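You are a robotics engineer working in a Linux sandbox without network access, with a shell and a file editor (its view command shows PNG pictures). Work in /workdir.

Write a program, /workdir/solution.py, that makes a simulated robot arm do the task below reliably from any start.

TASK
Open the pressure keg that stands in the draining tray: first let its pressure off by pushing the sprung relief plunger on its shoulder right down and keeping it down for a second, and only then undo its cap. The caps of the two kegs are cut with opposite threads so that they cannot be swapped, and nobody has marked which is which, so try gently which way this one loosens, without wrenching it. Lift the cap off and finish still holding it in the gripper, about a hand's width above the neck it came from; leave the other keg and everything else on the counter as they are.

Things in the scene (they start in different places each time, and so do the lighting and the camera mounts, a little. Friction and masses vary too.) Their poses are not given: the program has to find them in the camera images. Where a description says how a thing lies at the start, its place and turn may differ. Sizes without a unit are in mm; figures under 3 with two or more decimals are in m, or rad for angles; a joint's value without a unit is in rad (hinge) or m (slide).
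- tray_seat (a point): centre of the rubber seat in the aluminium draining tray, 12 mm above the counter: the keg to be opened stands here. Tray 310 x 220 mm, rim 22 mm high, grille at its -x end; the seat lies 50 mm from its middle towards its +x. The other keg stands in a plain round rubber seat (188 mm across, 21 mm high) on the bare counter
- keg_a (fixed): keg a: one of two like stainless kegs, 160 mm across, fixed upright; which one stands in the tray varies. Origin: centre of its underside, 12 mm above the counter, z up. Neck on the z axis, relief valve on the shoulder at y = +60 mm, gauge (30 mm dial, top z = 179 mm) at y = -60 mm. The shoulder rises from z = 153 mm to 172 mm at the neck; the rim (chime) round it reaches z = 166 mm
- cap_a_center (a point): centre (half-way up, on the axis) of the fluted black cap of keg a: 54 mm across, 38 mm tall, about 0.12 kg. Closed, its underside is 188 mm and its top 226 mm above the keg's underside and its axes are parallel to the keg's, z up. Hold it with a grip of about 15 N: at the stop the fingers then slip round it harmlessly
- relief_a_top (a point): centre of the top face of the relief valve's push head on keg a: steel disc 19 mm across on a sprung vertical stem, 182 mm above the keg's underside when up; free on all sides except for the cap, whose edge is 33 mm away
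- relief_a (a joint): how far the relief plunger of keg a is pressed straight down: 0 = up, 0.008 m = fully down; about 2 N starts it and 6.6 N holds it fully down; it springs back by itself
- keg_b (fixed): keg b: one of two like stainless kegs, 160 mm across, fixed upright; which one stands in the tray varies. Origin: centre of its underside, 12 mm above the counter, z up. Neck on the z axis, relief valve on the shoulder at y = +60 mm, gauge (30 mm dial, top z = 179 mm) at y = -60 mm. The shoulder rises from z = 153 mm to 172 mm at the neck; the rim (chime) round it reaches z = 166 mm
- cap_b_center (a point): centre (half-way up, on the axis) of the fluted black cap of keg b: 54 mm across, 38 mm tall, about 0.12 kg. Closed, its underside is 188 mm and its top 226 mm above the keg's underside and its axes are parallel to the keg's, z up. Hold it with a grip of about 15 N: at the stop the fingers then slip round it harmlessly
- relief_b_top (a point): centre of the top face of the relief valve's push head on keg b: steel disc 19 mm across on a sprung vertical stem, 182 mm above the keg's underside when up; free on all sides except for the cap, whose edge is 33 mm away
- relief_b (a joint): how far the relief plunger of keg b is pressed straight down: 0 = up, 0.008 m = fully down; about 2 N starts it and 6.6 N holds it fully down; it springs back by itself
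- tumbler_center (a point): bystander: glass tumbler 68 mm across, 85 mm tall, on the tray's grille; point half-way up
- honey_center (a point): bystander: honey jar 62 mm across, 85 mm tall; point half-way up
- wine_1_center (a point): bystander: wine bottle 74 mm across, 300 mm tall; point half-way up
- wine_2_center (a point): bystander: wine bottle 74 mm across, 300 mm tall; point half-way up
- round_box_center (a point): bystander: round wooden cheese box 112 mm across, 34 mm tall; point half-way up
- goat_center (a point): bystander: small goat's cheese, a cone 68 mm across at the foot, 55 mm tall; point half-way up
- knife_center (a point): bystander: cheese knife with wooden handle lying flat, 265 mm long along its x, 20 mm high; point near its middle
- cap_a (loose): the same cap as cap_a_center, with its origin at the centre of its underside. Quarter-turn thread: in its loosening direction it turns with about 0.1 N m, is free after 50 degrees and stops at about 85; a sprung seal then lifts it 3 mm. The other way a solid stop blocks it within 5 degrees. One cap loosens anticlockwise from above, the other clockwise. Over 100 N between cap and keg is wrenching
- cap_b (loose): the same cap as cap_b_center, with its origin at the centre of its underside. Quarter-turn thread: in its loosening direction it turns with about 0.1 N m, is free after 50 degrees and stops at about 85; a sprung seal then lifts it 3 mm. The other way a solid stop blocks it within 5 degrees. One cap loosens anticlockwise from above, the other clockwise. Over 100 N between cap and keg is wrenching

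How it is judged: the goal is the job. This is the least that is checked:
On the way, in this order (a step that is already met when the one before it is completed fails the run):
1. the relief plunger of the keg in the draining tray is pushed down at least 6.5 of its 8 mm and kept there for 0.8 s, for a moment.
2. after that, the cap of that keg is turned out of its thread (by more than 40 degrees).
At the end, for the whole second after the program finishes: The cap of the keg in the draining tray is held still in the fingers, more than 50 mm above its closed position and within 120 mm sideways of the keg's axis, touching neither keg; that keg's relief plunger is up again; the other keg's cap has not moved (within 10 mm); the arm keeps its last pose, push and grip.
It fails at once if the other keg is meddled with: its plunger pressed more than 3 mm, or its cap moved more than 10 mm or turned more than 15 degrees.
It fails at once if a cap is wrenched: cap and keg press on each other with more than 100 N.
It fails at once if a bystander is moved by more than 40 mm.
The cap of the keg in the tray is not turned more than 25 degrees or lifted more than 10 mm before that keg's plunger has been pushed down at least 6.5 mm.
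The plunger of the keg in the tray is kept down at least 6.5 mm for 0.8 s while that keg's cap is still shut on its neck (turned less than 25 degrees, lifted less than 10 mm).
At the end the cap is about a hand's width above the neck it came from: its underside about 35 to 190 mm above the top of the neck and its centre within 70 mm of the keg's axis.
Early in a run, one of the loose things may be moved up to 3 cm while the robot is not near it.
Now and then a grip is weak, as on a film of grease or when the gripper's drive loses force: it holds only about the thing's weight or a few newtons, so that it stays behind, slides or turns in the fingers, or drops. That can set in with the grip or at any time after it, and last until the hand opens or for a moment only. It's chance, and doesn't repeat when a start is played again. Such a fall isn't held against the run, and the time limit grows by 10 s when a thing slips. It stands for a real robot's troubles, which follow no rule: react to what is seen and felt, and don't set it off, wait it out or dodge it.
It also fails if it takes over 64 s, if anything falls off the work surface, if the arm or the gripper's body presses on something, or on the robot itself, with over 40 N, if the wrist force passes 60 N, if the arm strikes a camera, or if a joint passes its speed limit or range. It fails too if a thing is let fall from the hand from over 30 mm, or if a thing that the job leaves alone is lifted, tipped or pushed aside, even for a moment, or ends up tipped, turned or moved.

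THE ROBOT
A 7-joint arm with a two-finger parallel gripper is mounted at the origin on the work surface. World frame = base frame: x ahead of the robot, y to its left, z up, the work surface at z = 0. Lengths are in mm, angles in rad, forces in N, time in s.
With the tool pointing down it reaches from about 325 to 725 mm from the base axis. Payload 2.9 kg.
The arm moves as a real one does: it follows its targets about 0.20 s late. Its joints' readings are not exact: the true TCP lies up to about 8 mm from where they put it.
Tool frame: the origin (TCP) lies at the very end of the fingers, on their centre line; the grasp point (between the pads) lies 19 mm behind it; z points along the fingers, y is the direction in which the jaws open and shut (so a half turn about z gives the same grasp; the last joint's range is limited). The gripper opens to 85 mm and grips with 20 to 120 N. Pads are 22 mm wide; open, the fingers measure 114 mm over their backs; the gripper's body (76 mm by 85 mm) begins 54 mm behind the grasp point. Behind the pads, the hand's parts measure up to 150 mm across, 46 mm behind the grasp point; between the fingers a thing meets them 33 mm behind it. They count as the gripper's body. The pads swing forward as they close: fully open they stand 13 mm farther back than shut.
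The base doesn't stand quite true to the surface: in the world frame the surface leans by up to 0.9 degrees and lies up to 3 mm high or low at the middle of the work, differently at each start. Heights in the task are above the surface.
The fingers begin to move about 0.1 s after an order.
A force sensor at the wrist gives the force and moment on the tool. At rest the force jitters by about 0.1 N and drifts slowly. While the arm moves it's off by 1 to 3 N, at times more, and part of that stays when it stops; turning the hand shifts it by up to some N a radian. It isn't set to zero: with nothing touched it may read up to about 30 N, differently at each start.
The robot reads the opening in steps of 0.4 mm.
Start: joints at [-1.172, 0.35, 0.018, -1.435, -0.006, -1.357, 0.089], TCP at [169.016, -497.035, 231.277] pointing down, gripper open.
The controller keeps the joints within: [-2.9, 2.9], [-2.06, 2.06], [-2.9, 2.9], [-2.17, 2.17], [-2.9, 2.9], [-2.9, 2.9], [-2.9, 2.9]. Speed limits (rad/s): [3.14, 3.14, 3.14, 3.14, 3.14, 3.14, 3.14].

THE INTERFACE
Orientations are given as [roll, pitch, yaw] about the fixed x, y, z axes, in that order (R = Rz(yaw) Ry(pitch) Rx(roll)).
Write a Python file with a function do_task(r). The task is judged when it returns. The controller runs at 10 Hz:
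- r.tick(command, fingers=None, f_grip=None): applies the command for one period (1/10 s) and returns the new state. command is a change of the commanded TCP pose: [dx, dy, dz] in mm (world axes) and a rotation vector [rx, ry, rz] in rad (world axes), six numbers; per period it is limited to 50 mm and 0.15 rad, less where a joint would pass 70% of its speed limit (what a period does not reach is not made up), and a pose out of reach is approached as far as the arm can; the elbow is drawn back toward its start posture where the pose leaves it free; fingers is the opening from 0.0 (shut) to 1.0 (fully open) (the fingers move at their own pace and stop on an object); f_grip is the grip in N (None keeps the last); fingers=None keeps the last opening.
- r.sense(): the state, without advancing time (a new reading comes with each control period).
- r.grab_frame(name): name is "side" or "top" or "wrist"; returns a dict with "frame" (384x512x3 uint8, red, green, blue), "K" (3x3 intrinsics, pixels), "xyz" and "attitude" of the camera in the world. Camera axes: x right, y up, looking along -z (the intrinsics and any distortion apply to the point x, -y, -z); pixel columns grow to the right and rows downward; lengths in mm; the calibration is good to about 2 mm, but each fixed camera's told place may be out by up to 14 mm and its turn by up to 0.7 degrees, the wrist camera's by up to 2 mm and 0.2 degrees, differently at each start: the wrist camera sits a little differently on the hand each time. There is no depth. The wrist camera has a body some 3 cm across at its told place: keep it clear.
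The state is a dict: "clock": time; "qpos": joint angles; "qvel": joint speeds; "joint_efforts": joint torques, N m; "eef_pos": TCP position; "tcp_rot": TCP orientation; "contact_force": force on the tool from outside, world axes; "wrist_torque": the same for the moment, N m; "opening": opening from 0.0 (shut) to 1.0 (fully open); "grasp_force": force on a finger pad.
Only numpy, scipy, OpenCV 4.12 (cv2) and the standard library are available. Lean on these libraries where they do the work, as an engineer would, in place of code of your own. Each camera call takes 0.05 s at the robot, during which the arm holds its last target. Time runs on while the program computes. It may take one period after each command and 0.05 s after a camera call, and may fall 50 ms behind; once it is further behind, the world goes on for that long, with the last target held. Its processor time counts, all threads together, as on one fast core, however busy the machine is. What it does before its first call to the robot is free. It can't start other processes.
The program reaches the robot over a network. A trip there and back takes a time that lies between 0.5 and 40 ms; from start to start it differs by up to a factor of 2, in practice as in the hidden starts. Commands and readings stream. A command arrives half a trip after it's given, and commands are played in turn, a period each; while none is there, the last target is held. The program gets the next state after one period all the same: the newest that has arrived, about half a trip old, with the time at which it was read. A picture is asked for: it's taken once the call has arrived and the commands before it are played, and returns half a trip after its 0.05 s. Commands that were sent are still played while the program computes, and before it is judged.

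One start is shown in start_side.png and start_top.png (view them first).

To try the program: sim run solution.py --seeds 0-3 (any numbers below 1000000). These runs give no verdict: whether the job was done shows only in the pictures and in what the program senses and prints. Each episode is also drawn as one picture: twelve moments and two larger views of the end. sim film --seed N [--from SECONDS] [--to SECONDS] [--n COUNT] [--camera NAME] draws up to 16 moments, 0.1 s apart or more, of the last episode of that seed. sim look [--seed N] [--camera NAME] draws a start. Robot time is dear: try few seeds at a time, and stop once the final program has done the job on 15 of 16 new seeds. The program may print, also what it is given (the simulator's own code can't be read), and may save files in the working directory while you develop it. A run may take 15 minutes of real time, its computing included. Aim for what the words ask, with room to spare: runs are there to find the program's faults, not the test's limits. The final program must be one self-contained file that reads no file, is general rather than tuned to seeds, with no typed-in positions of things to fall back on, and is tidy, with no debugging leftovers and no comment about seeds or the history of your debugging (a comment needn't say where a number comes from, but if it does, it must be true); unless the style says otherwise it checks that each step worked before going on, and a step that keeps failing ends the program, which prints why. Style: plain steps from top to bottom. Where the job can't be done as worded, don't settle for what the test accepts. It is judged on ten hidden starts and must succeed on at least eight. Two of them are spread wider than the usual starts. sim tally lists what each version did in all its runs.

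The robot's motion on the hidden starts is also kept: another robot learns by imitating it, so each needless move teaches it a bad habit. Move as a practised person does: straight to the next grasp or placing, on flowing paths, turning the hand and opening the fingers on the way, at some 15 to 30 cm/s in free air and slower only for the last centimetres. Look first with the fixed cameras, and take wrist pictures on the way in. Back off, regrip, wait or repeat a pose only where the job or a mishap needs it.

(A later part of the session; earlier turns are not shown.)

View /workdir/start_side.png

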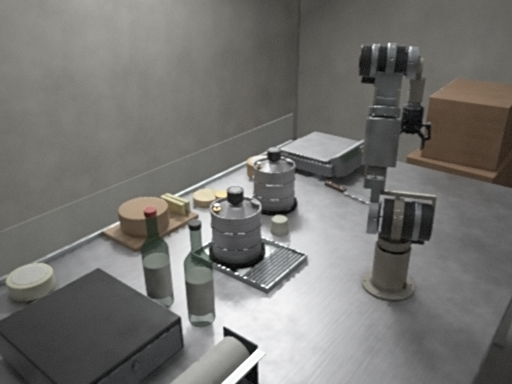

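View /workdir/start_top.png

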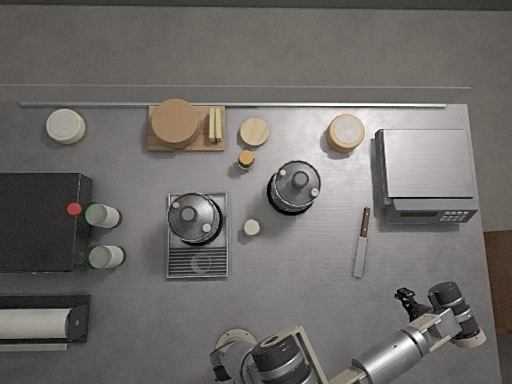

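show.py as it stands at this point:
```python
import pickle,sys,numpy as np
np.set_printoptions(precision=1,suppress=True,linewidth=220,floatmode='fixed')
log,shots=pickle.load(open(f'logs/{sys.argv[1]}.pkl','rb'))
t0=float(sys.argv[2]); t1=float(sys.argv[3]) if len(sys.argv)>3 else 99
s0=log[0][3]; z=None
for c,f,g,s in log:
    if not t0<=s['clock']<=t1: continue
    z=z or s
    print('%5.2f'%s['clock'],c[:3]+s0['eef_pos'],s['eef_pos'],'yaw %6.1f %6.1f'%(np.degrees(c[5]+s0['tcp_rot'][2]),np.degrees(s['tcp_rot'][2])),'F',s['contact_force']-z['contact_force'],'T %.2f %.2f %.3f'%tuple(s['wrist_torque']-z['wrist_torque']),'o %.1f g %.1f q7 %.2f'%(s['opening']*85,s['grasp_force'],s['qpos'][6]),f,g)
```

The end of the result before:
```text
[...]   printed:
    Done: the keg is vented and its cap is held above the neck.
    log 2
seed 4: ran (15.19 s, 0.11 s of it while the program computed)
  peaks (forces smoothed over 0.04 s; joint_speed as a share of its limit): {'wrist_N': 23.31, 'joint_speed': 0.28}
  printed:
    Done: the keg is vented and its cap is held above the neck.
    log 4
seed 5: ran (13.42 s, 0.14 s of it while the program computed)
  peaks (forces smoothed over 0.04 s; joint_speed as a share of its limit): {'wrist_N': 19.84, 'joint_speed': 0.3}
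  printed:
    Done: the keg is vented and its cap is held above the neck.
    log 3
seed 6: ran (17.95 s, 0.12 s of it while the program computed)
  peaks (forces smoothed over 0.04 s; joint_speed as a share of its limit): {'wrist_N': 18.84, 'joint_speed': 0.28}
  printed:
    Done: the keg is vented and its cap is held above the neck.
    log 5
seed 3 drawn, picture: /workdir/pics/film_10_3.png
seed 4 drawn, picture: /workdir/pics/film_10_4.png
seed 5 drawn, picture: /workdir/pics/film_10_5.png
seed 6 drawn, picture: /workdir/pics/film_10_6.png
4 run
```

```bash
cd /workdir; sed -i "s/s0\['eef_pos'\],s\['eef/[169.016,-497.035,231.277],s['eef/" show.py; python3 show.py 5 2.8 | cut -c1-150
```

```bash
cd /workdir; python3 show.py 2 1.5 | cut -c1-150
```

View /workdir/pics/film_10_6.png

```text
 2.88 [493.9  85.1 328.6] [466.6  33.6 334.1] yaw   33.3   25.1 F [0.0 0.0 0.0] T 0.00 0.00 0.000 o 84.9 g 0.0 q7 -0.20 None None
 2.98 [506.2 110.2 327.3] [478.7  56.4 333.7] yaw   36.8   28.9 F [-0.5 -0.5  1.5] T -0.03 0.00 0.018 o 84.9 g 0.0 q7 -0.21 None None
 3.08 [518.6 135.3 325.5] [491.1  80.5 333.0] yaw   40.0   32.7 F [1.8 1.7 1.5] T -0.02 -0.01 0.049 o 84.9 g 0.0 q7 -0.22 None None
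 3.18 [531.1 160.2 323.0] [503.5 105.8 331.9] yaw   42.8   36.3 F [1.9 1.8 3.7] T -0.02 -0.00 0.082 o 84.9 g 0.0 q7 -0.23 None None
 3.28 [543.6 185.0 319.7] [515.8 131.0 330.3] yaw   45.2   39.5 F [ 0.3 -0.0  1.4] T -0.02 -0.00 0.102 o 84.9 g 0.0 q7 -0.23 None None
 3.38 [556.3 209.6 315.5] [528.4 156.1 328.1] yaw   47.2   42.4 F [0.1 0.1 1.3] T -0.02 -0.01 0.124 o 84.9 g 0.0 q7 -0.23 None None
 3.48 [569.0 233.9 310.0] [541.0 180.9 325.1] yaw   48.6   44.9 F [0.7 0.2 1.0] T -0.03 -0.01 0.152 o 84.9 g 0.0 q7 -0.23 None None
 3.58 [581.8 257.7 303.0] [553.8 205.6 321.2] yaw   49.6   46.9 F [ 0.5 -0.9  2.2] T -0.02 -0.01 0.154 o 84.9 g 0.0 q7 -0.23 None None
 3.68 [593.5 278.9 293.9] [566.6 230.0 316.0] yaw   50.0   48.4 F [-0.1  0.7  0.9] T -0.02 -0.02 0.178 o 84.9 g 0.0 q7 -0.22 None None
 3.78 [603.2 296.8 282.3] [578.9 253.6 309.1] yaw   50.0   49.4 F [0.2 0.9 2.2] T -0.01 -0.03 0.183 o 84.9 g 0.0 q7 -0.21 None None
 3.97 [616.2 309.5 269.7] [595.2 290.3 293.0] yaw   50.0   50.5 F [0.8 1.5 0.6] T 0.02 0.02 0.196 o 84.9 g 0.0 q7 -0.20 0.0 None
 4.07 [623.8 319.0 255.6] [602.4 300.7 286.8] yaw   50.0   50.5 F [-0.2 -0.6  1.6] T -0.05 -0.01 0.201 o 76.2 g 0.0 q7 -0.19 0.0 None
 4.17 [623.8 319.0 255.6] [611.1 311.3 275.7] yaw   50.0   50.6 F [1.4 0.9 0.9] T -0.01 -0.05 0.194 o 62.5 g 0.0 q7 -0.19 1.0 None
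 4.27 [622.3 317.4 257.8] [616.8 318.9 266.4] yaw   50.0   50.6 F [1.2 1.0 1.7] T 0.01 -0.02 0.194 o 67.9 g 0.0 q7 -0.19 None None
 4.37 [618.5 313.2 263.4] [620.0 319.1 262.4] yaw   50.0   50.4 F [1.4 1.3 1.0] T 0.01 -0.03 0.200 o 81.3 g 0.0 q7 -0.19 None None
 4.47 [612.6 306.6 272.2] [620.5 316.4 261.9] yaw   50.0   50.2 F [0.7 0.1 2.0] T -0.02 -0.02 0.192 o 84.9 g 0.0 q7 -0.20 None None
 4.57 [607.0 300.4 280.5] [618.7 312.5 262.9] yaw   50.0   50.0 F [ 1.4 -0.0  0.9] T -0.02 -0.06 0.193 o 84.9 g 0.0 q7 -0.20 None None
 4.67 [602.4 295.3 287.3] [614.1 307.3 270.6] yaw   50.0   50.0 F [ 0.7 -0.6  2.2] T -0.02 -0.03 0.189 o 84.9 g 0.0 q7 -0.21 None None
 4.77 [598.7 291.3 292.7] [608.7 302.6 279.1] yaw   50.0   50.1 F [ 1.3 -0.7  1.8] T -0.03 -0.02 0.186 o 84.9 g 0.0 q7 -0.22 None None
 4.87 [596.1 288.4 296.6] [603.5 297.8 286.2] yaw   50.0   50.2 F [1.4 0.0 1.5] T -0.01 -0.01 0.200 o 84.9 g 0.0 q7 -0.22 None None
 4.97 [594.5 286.6 299.0] [599.5 292.7 291.7] yaw   50.0   50.1 F [ 1.1 -0.1  1.6] T -0.04 -0.01 0.192 o 84.9 g 0.0 q7 -0.23 None None
 5.07 [593.8 285.8 300.0] [596.7 289.0 295.7] yaw   50.0   50.1 F [ 0.9 -0.0  1.6] T -0.03 -0.01 0.183 o 84.9 g 0.0 q7 -0.23 None None
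 5.17 [595.9 288.5 298.3] [595.8 285.8 298.1] yaw   50.0   49.9 F [ 0.7 -0.1  1.2] T -0.04 -0.01 0.196 o 84.9 g 0.0 q7 -0.24 None None
 5.35 [596.5 289.7 293.5] [595.1 284.4 298.6] yaw   50.0   49.9 F [1.3 0.0 1.2] T -0.02 -0.05 0.188 o 84.9 g 0.0 q7 -0.24 0.0 None
 5.45 [599.7 294.1 284.2] [594.3 285.8 299.0] yaw   50.0   50.0 F [ 0.4 -0.5  1.8] T -0.06 0.04 0.190 o 76.2 g 0.0 q7 -0.24 0.0 None
 5.55 [603.5 299.2 269.7] [596.0 289.8 294.7] yaw   50.0   50.1 F [ 1.0 -0.5  3.3] T -0.04 -0.01 0.186 o 62.5 g 0.0 q7 -0.24 0.0 None
 5.72 [604.9 301.2 254.4] [601.9 298.7 279.1] yaw   50.0   50.2 F [0.9 0.9 2.0] T -0.01 -0.03 0.189 o 36.1 g 0.0 q7 -0.24 0.0 None
 5.83 [604.9 301.2 254.4] [603.9 299.8 269.0] yaw   50.0   50.1 F [-0.0  0.1  1.3] T -0.04 -0.03 0.191 o 20.2 g 0.0 q7 -0.24 1.0 None
 5.92 [604.3 300.3 257.2] [604.4 300.8 260.4] yaw   50.0   50.1 F [0.7 0.6 1.0] T -0.02 -0.03 0.193 o 25.7 g 0.0 q7 -0.24 None None
 6.03 [602.5 297.8 264.4] [604.5 300.7 257.8] yaw   50.0   50.0 F [ 0.8 -0.1  1.0] T -0.01 -0.03 0.193 o 40.5 g 0.0 q7 -0.24 None None
 6.12 [600.0 294.4 274.8] [604.2 300.0 257.6] yaw   50.0   50.1 F [1.0 0.2 1.2] T -0.01 -0.05 0.195 o 55.3 g 0.0 q7 -0.24 None None
 6.22 [597.9 291.4 283.7] [601.7 297.7 258.6] yaw   50.0   50.1 F [0.3 0.2 0.9] T -0.01 -0.03 0.192 o 69.7 g 0.0 q7 -0.25 None None
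 6.33 [596.2 289.1 290.6] [600.1 294.6 268.1] yaw   50.0   50.1 F [0.8 0.6 1.0] T -0.02 -0.03 0.197 o 82.7 g 0.0 q7 -0.25 None None
 6.42 [595.0 287.4 295.6] [598.5 291.9 279.0] yaw   50.0   50.1 F [1.0 1.3 1.9] T -0.02 -0.03 0.196 o 84.9 g 0.0 q7 -0.26 None None
 6.53 [594.2 286.4 298.7] [596.8 289.7 287.4] yaw   50.0   50.1 F [ 0.4 -0.1  1.2] T -0.02 -0.02 0.182 o 84.9 g 0.0 q7 -0.26 None None
 6.62 [593.9 285.9 300.0] [595.5 288.0 293.3] yaw   50.0   50.1 F [ 0.5 -0.8  1.2] T -0.04 -0.02 0.186 o 84.9 g 0.0 q7 -0.27 None None
 6.72 [591.6 283.4 301.6] [594.7 286.9 296.9] yaw   49.9   50.1 F [1.2 0.5 1.4] T -0.02 -0.03 0.195 o 84.9 g 0.0 q7 -0.27 None None
 6.90 [585.8 276.3 304.7] [592.6 286.9 301.7] yaw   49.7   50.2 F [ 0.9 -0.7  1.3] T -0.04 -0.03 0.196 o 84.9 g 0.0 q7 -0.27 0.0 None
 7.00 [575.6 264.9 304.7] [589.2 284.3 304.0] yaw   49.3   50.2 F [ 0.3 -0.2  1.7] T -0.04 -0.02 0.189 o 76.2 g 0.0 q7 -0.27 0.0 None
 7.10 [564.8 253.2 292.0] [583.1 277.9 304.9] yaw   48.9   50.0 F [0.6 1.0 2.1] T -0.01 -0.04 0.192 o 62.5 g 0.0 q7 -0.28 0.0 None
 7.28 [559.1 247.1 273.7] [568.9 262.3 299.2] yaw   48.4   49.5 F [ 1.0 -0.4  2.1] T -0.04 -0.02 0.192 o 36.1 g 0.0 q7 -0.29 0.0 None
 7.38 [556.4 244.2 256.4] [563.7 256.7 290.4] yaw   47.9   49.2 F [1.0 0.4 2.2] T -0.03 -0.01 0.181 o 20.2 g 0.0 q7 -0.29 0.0 None
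 7.47 [555.0 242.6 241.1] [559.4 252.0 276.5] yaw   47.5   48.8 F [ 1.8 -0.9  1.1] T -0.03 -0.01 0.186 o 4.7 g 0.0 q7 -0.29 0.0 None
 7.58 [554.2 241.9 228.2] [556.8 247.6 261.0] yaw   47.2   48.4 F [ 0.3 -1.5  1.1] T -0.04 -0.02 0.182 o 0.0 g 0.0 q7 -0.29 0.0 None
 7.67 [553.9 241.5 217.7] [555.2 244.9 246.2] yaw   47.0   47.9 F [ 1.6 -0.1  1.1] T -0.03 -0.02 0.172 o 0.0 g 0.0 q7 -0.29 0.0 None
 7.78 [553.8 241.3 209.6] [554.1 243.6 233.8] yaw   47.0   47.6 F [ 1.0 -0.0  1.5] T -0.04 -0.02 0.170 o 0.0 g 0.0 q7 -0.28 0.0 None
 7.88 [553.7 241.3 203.9] [553.8 242.9 224.4] yaw   47.0   47.4 F [1.0 0.1 1.9] T -0.03 -0.02 0.170 o 0.0 g 0.0 q7 -0.28 0.0 None
 7.97 [553.7 241.3 200.6] [553.9 242.2 217.2] yaw   47.0   47.2 F [ 0.7 -0.4  1.6] T -0.04 -0.01 0.177 o 0.0 g 0.0 q7 -0.28 0.0 None
 8.07 [553.7 241.3 198.8] [553.7 241.8 209.9] yaw   47.0   47.1 F [ 0.8 -0.8  0.9] T -0.03 -0.02 0.178 o 0.0 g 0.0 q7 -0.28 None None
 8.18 [553.7 241.3 197.0] [553.7 241.6 204.5] yaw   47.0   47.1 F [ 1.1 -0.1  1.6] T -0.03 -0.02 0.175 o 0.0 g 0.0 q7 -0.28 None None
 8.28 [553.7 241.3 195.2] [553.7 241.4 200.9] yaw   47.0   47.1 F [1.1 0.3 1.1] T -0.02 -0.03 0.167 o 0.0 g 0.0 q7 -0.28 None None
 8.38 [553.7 241.3 193.4] [553.7 241.4 198.2] yaw   47.0   47.1 F [ 0.5 -0.0  1.5] T -0.03 -0.02 0.164 o 0.0 g 0.0 q7 -0.28 None None
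 8.47 [553.7 241.3 191.6] [553.7 241.4 195.9] yaw   47.0   47.1 F [0.7 0.5 1.6] T -0.03 -0.02 0.175 o 0.0 g 0.0 q7 -0.28 None None
 8.57 [553.7 241.3 189.8] [553.7 241.3 193.8] yaw   47.0   47.1 F [0.8 0.3 1.5] T -0.03 -0.02 0.168 o 0.0 g 0.0 q7 -0.29 None None
 8.68 [553.7 241.3 188.0] [553.7 241.3 191.9] yaw   47.0   47.1 F [ 1.1 -0.0  1.4] T -0.02 -0.02 0.167 o 0.0 g 0.0 q7 -0.29 None None
 8.78 [553.7 241.3 186.2] [553.7 241.3 190.0] yaw   47.0   47.1 F [ 1.0 -0.0  2.0] T -0.02 -0.02 0.173 o 0.0 g 0.0 q7 -0.29 None None
 8.88 [553.7 241.3 184.4] [553.8 241.3 189.4] yaw   47.0   47.1 F [-1.4 -0.3  9.2] T -0.07 0.33 0.171 o -0.0 g 3.9 q7 -0.29 None None
 8.97 [553.7 241.3 183.3] [553.9 241.3 189.1] yaw   47.0   47.5 F [-3.3 -0.7 15.2] T -0.12 0.70 0.182 o -0.0 g 6.9 q7 -0.30 None None
 9.07 [553.7 241.3 186.6] [553.9 241.3 189.0] yaw   47.0   47.5 F [-4.7 -1.2 19.7] T -0.17 0.97 0.193 o -0.0 g 9.2 q7 -0.30 None None
 9.18 [553.7 241.3 186.6] [553.9 241.3 189.0] yaw   47.0   47.5 F [-3.9 -0.9 19.2] T -0.11 0.80 0.191 o -0.0 g 8.9 q7 -0.30 None None
 9.28 [553.7 241.3 186.6] [553.9 241.3 189.0] yaw   47.0   47.5 F [-2.6 -0.4 18.6] T -0.02 0.56 0.181 o -0.0 g 8.6 q7 -0.30 None None
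 9.38 [553.7 241.3 186.6] [553.8 241.2 189.0] yaw   47.0   47.5 F [-1.2  0.1 18.1] T 0.07 0.32 0.186 o -0.0 g 8.3 q7 -0.30 None None
 9.47 [553.7 241.3 186.6] [553.8 241.2 189.0] yaw   47.0   47.5 F [-0.3  0.6 17.4] T 0.16 0.10 0.177 o -0.0 g 8.0 q7 -0.30 None None
 9.57 [553.7 241.3 186.6] [553.8 241.2 189.1] yaw   47.0   47.5 F [ 0.2  0.7 17.2] T 0.19 -0.00 0.181 o -0.0 g 7.9 q7 -0.30 None None
 9.68 [553.7 241.3 186.6] [553.8 241.2 189.0] yaw   47.0   47.5 F [ 0.1  0.9 18.8] T 0.22 0.01 0.172 o -0.0 g 8.8 q7 -0.30 None None
 9.78 [553.7 241.3 186.6] [553.8 241.2 189.0] yaw   47.0   47.6 F [ 0.1  0.9 18.5] T 0.19 0.06 0.180 o -0.0 g 8.6 q7 -0.30 None None
 9.88 [553.7 241.3 186.6] [553.8 241.2 189.0] yaw   47.0   47.5 F [-0.1  0.6 18.5] T 0.18 0.06 0.177 o -0.0 g 8.6 q7 -0.30 None None
 9.97 [553.7 241.3 186.6] [553.8 241.2 189.0] yaw   47.0   47.6 F [-0.1  0.7 18.6] T 0.18 0.05 0.186 o -0.0 g 8.6 q7 -0.30 None None
10.07 [553.7 241.3 186.6] [553.8 241.2 189.0] yaw   47.0   47.6 F [-0.1  0.6 18.6] T 0.19 0.07 0.181 o -0.0 g 8.6 q7 -0.30 None None
10.18 [553.7 241.3 186.6] [553.8 241.2 189.0] yaw   47.0   47.5 F [-0.1  0.7 18.5] T 0.19 0.06 0.176 o -0.0 g 8.6 q7 -0.30 None None
10.28 [553.7 241.3 191.1] [553.8 241.2 189.0] yaw   47.0   47.5 F [-0.0  0.7 18.0] T 0.18 0.05 0.181 o -0.0 g 8.3 q7 -0.31 None None
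10.38 [553.7 241.3 195.6] [553.8 241.2 189.2] yaw   47.0   47.5 F [-0.6 -0.0 12.5] T 0.03 0.13 0.177 o -0.0 g 5.6 q7 -0.31 None None
10.47 [553.7 241.3 200.1] [553.7 241.3 189.7] yaw   47.0   47.5 F [1.2 0.0 2.8] T -0.05 -0.10 0.176 o -0.0 g 0.7 q7 -0.31 1.0 None
10.57 [553.7 241.3 204.6] [552.2 240.8 192.3] yaw   47.0   47.4 F [ 0.7 -0.5  1.8] T -0.02 -0.02 0.174 o 9.4 g 0.0 q7 -0.30 1.0 None
10.68 [553.7 241.3 204.6] [552.5 240.8 196.2] yaw   47.0   47.3 F [ 1.1 -0.5  1.1] T -0.03 -0.02 0.153 o 24.6 g 0.0 q7 -0.30 None None
10.78 [555.4 243.2 204.6] [553.0 241.1 199.0] yaw   47.0   47.2 F [ 0.8 -0.4  1.0] T -0.01 -0.02 0.166 o 39.4 g 0.0 q7 -0.30 None None
10.88 [560.0 248.3 204.6] [553.9 241.7 201.5] yaw   47.0   47.2 F [ 0.9 -0.5  1.3] T -0.03 -0.02 0.157 o 54.2 g 0.0 q7 -0.30 None None
10.97 [566.4 255.4 204.6] [556.6 244.0 205.7] yaw   47.0   47.0 F [ 0.4 -0.6  2.3] T -0.03 -0.01 0.166 o 68.6 g 0.0 q7 -0.30 None None
11.07 [573.8 263.6 204.6] [560.8 248.4 206.3] yaw   47.0   46.9 F [-0.2  0.4  1.9] T -0.01 0.02 0.162 o 81.7 g 0.0 q7 -0.29 None None
11.18 [581.2 271.8 204.6] [566.7 255.1 205.9] yaw   47.0   46.9 F [ 1.7 -0.7  1.6] T -0.03 -0.01 0.163 o 84.9 g 0.0 q7 -0.29 None None
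11.28 [587.6 278.9 204.6] [573.2 263.2 205.8] yaw   47.0   47.0 F [ 0.1 -0.6  2.0] T -0.02 -0.01 0.163 o 84.9 g 0.0 q7 -0.28 None None
11.38 [592.1 284.0 204.6] [580.0 270.7 205.7] yaw   47.0   47.0 F [0.7 0.2 0.9] T -0.02 -0.03 0.165 o 84.9 g 0.0 q7 -0.27 None None
11.47 [593.9 285.9 204.6] [585.9 277.4 205.5] yaw   47.0   47.0 F [0.8 0.2 2.4] T -0.01 -0.04 0.160 o 84.9 g 0.0 q7 -0.26 None None
11.57 [593.9 285.9 204.6] [590.1 281.9 205.3] yaw   47.0   47.0 F [ 1.2 -0.2  1.3] T -0.01 -0.04 0.168 o 84.9 g 0.0 q7 -0.26 None None
11.68 [593.9 285.9 204.6] [592.2 284.3 205.1] yaw   47.0   47.0 F [ 1.3 -0.2  1.4] T -0.02 -0.04 0.161 o 84.9 g 0.0 q7 -0.26 0.0 20.0
11.78 [593.9 285.9 204.6] [593.2 285.3 205.0] yaw   47.0   47.0 F [1.1 0.0 1.7] T -0.02 -0.03 0.172 o 76.2 g 0.0 q7 -0.26 None None
11.88 [593.9 285.9 204.6] [593.6 285.6 204.9] yaw   47.0   47.1 F [1.0 0.1 1.6] T -0.03 -0.03 0.157 o 62.5 g 0.0 q7 -0.26 None None
11.97 [593.9 285.9 204.6] [593.5 285.9 205.0] yaw   47.0   47.0 F [-0.8 -1.2  5.3] T -0.15 0.36 0.162 o 53.5 g 22.8 q7 -0.25 None None
12.07 [593.6 285.9 204.9] [593.5 285.9 205.0] yaw   47.0   47.0 F [-0.8 -0.7  4.2] T -0.03 0.36 0.163 o 53.5 g 22.7 q7 -0.25 None None
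12.18 [593.6 285.9 205.0] [593.5 285.9 205.0] yaw   45.6   47.0 F [-0.5 -1.2  4.3] T -0.14 0.31 0.150 o 53.5 g 22.7 q7 -0.25 None None
12.28 [593.6 285.9 205.1] [593.6 285.9 205.1] yaw   44.9   46.7 F [-1.9 -1.2  4.0] T -0.10 0.56 0.215 o 53.5 g 22.7 q7 -0.25 None None
12.38 [593.5 285.9 205.1] [593.6 285.9 205.1] yaw   44.2   46.0 F [-1.0 -1.1  3.3] T -0.11 0.46 0.235 o 53.5 g 22.6 q7 -0.24 None None
12.47 [593.5 285.9 205.1] [593.7 285.9 205.1] yaw   43.5   45.2 F [-0.3 -0.6  2.7] T -0.03 0.34 0.227 o 53.5 g 22.6 q7 -0.22 None None
12.57 [593.5 285.9 205.1] [593.7 286.0 205.1] yaw   42.9   44.5 F [ 0.5 -0.6  2.4] T 0.03 0.14 0.222 o 53.5 g 22.6 q7 -0.21 None None
12.68 [593.5 285.9 205.1] [593.7 286.0 205.1] yaw   42.2   43.7 F [ 1.0 -0.0  2.2] T 0.08 0.02 0.208 o 53.5 g 22.5 q7 -0.20 None None
12.78 [593.5 285.9 205.1] [593.7 286.0 205.1] yaw   41.5   43.0 F [ 1.4 -0.2  1.8] T 0.08 0.02 0.196 o 53.5 g 22.5 q7 -0.19 None None
12.88 [593.5 285.9 205.1] [593.7 286.0 205.1] yaw   40.8   42.3 F [0.9 0.2 1.7] T 0.08 0.01 0.182 o 53.5 g 22.5 q7 -0.18 None None
12.97 [593.5 285.9 205.1] [593.7 286.1 205.1] yaw   40.1   41.6 F [1.4 0.0 1.8] T 0.08 0.00 0.169 o 53.5 g 22.5 q7 -0.17 None None
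13.07 [593.5 285.9 205.1] [593.7 286.1 205.1] yaw   39.4   40.9 F [1.7 0.1 1.6] T 0.08 0.01 0.170 o 53.5 g 22.5 q7 -0.16 None None
13.18 [593.5 285.9 205.1] [593.8 286.1 205.1] yaw   38.7   40.2 F [1.4 0.4 1.6] T 0.08 0.01 0.171 o 53.5 g 22.5 q7 -0.14 None None
13.28 [593.5 285.9 205.1] [593.8 286.1 205.1] yaw   38.0   39.6 F [ 1.2 -0.2  1.4] T 0.08 0.00 0.151 o 53.5 g 22.5 q7 -0.13 None None
13.38 [593.5 285.9 205.1] [593.8 286.1 205.1] yaw   35.6   38.8 F [1.2 0.1 1.5] T 0.08 0.01 0.148 o 53.5 g 22.5 q7 -0.12 None None
13.47 [593.5 285.9 205.1] [593.8 286.1 205.1] yaw   31.5   37.5 F [0.5 0.3 1.7] T 0.08 0.00 0.136 o 53.5 g 22.5 q7 -0.10 None None
13.57 [593.5 285.9 205.1] [593.9 286.1 205.2] yaw   26.4   35.0 F [1.2 0.4 1.5] T 0.06 0.01 0.104 o 53.5 g 22.5 q7 -0.06 None None
13.68 [593.5 285.9 205.1] [594.0 286.2 205.2] yaw   21.2   31.2 F [1.6 0.1 1.9] T 0.06 -0.00 0.084 o 53.5 g 22.5 q7 0.01 None None
13.78 [593.5 285.9 205.1] [594.0 286.1 205.2] yaw   16.0   26.6 F [0.8 0.5 3.0] T 0.02 0.00 0.032 o 53.5 g 22.5 q7 0.08 None None
13.88 [593.5 285.9 205.1] [594.0 286.1 205.2] yaw   10.9   21.7 F [ 1.4 -0.4  2.6] T -0.03 -0.01 0.015 o 53.5 g 22.5 q7 0.16 None None
13.97 [593.5 285.9 205.1] [594.1 286.0 205.2] yaw    5.7   16.6 F [0.7 0.9 1.3] T -0.05 -0.02 -0.026 o 53.5 g 22.5 q7 0.25 None None
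14.07 [593.5 285.9 205.1] [594.1 285.9 205.3] yaw    0.6   11.5 F [0.8 0.4 2.2] T -0.06 -0.03 -0.062 o 53.5 g 22.5 q7 0.33 None None
14.18 [593.5 285.9 205.1] [594.2 285.9 205.4] yaw   -4.6    6.3 F [2.0 0.9 3.5] T -0.04 -0.03 -0.089 o 53.5 g 22.6 q7 0.42 None None
14.28 [593.5 285.9 205.1] [594.5 285.9 205.8] yaw   -9.7    1.2 F [ 1.5 -0.0  4.8] T -0.04 -0.04 -0.115 o 53.5 g 22.7 q7 0.50 None None
14.38 [593.5 285.9 205.3] [594.7 285.7 206.7] yaw  -14.9   -4.0 F [ 0.8 -0.1  6.7] T -0.08 -0.01 -0.146 o 53.5 g 22.8 q7 0.59 None None
14.47 [593.5 285.9 205.5] [594.8 285.6 206.8] yaw  -18.5   -9.1 F [2.2 0.5 6.0] T -0.11 -0.05 -0.158 o 53.5 g 22.8 q7 0.67 None None
14.57 [593.5 285.9 205.8] [594.9 285.5 206.9] yaw  -20.0  -13.7 F [2.0 0.4 6.0] T -0.10 -0.06 -0.164 o 53.5 g 22.8 q7 0.75 None None
14.68 [593.5 285.9 206.0] [594.9 285.4 207.1] yaw  -20.6  -17.0 F [2.3 0.1 6.0] T -0.10 -0.06 -0.172 o 53.5 g 22.8 q7 0.81 None None
14.78 [593.5 285.9 208.0] [594.9 285.3 207.2] yaw  -20.6  -19.0 F [1.9 0.8 5.7] T -0.06 -0.06 -0.181 o 53.5 g 22.8 q7 0.84 None None
14.88 [593.5 285.9 210.0] [594.9 285.3 207.4] yaw  -20.6  -20.0 F [3.2 0.2 5.5] T -0.18 -0.24 -0.182 o 53.5 g 22.7 q7 0.86 None None
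14.97 [593.5 285.9 212.0] [594.8 285.3 207.7] yaw  -20.6  -20.5 F [3.3 2.0 5.6] T 0.09 -0.31 -0.187 o 53.5 g 22.7 q7 0.87 None None
15.07 [593.5 285.9 214.0] [594.7 285.3 208.3] yaw  -20.6  -20.6 F [4.5 1.6 4.0] T 0.07 -0.32 -0.201 o 53.5 g 22.5 q7 0.87 None None
15.18 [593.6 285.9 216.0] [593.3 285.2 208.3] yaw  -20.6  -20.6 F [2.1 1.1 1.8] T -0.01 -0.11 -0.207 o 53.5 g 22.5 q7 0.87 None None
15.28 [593.6 285.9 218.0] [592.4 285.9 208.8] yaw  -20.6  -20.5 F [1.4 1.3 0.1] T 0.03 0.02 -0.206 o 53.5 g 22.4 q7 0.88 None None
15.38 [593.6 285.9 220.0] [592.3 287.0 211.5] yaw  -20.6  -20.4 F [ 2.4  0.9 -0.1] T -0.14 -0.13 -0.209 o 53.5 g 22.3 q7 0.88 None None
15.47 [593.6 285.9 225.0] [592.6 287.1 215.3] yaw  -20.6  -20.4 F [1.1 1.0 0.1] T -0.01 -0.04 -0.211 o 53.5 g 22.4 q7 0.88 None None
15.57 [593.6 285.9 230.0] [592.8 287.0 219.3] yaw  -20.6  -20.4 F [ 1.2  1.4 -0.0] T 0.01 0.01 -0.214 o 53.5 g 22.4 q7 0.88 None None
15.76 [593.6 285.9 237.5] [592.9 287.3 227.5] yaw  -20.6  -20.4 F [1.6 1.0 0.2] T 0.03 0.01 -0.213 o 53.5 g 22.4 q7 0.88 None None
15.86 [593.6 285.9 250.6] [592.6 287.5 231.4] yaw  -20.6  -20.4 F [ 1.5  1.0 -0.4] T 0.05 0.02 -0.203 o 53.5 g 22.4 q7 0.89 None None
15.96 [593.6 285.9 265.8] [593.1 286.7 239.3] yaw  -20.6  -20.4 F [1.1 1.1 0.2] T 0.04 0.02 -0.196 o 53.5 g 22.4 q7 0.89 None None
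16.06 [593.7 285.9 278.9] [593.5 286.5 251.3] yaw  -20.6  -20.5 F [0.8 1.3 0.8] T 0.04 0.02 -0.200 o 53.5 g 22.4 q7 0.89 None None
16.16 [593.7 285.9 289.6] [593.8 286.4 264.7] yaw  -20.6  -20.5 F [0.7 1.1 0.4] T 0.04 0.02 -0.203 o 53.5 g 22.4 q7 0.89 None None
16.26 [593.8 285.9 298.0] [593.9 286.3 278.1] yaw  -20.6  -20.5 F [2.4 0.8 0.0] T 0.04 0.02 -0.200 o 53.5 g 22.4 q7 0.90 None None
16.36 [593.8 285.9 304.2] [593.8 286.2 290.3] yaw  -20.6  -20.5 F [1.5 1.1 0.5] T 0.04 0.03 -0.193 o 53.5 g 22.4 q7 0.90 None None
16.46 [593.8 285.9 308.0] [593.6 286.0 300.6] yaw  -20.6  -20.5 F [1.7 1.6 0.6] T 0.04 0.02 -0.199 o 53.5 g 22.4 q7 0.90 None None
16.56 [593.9 285.9 309.6] [592.9 285.4 307.1] yaw  -20.6  -20.5 F [2.0 1.3 1.1] T 0.05 0.02 -0.201 o 53.5 g 22.4 q7 0.90 None None
```

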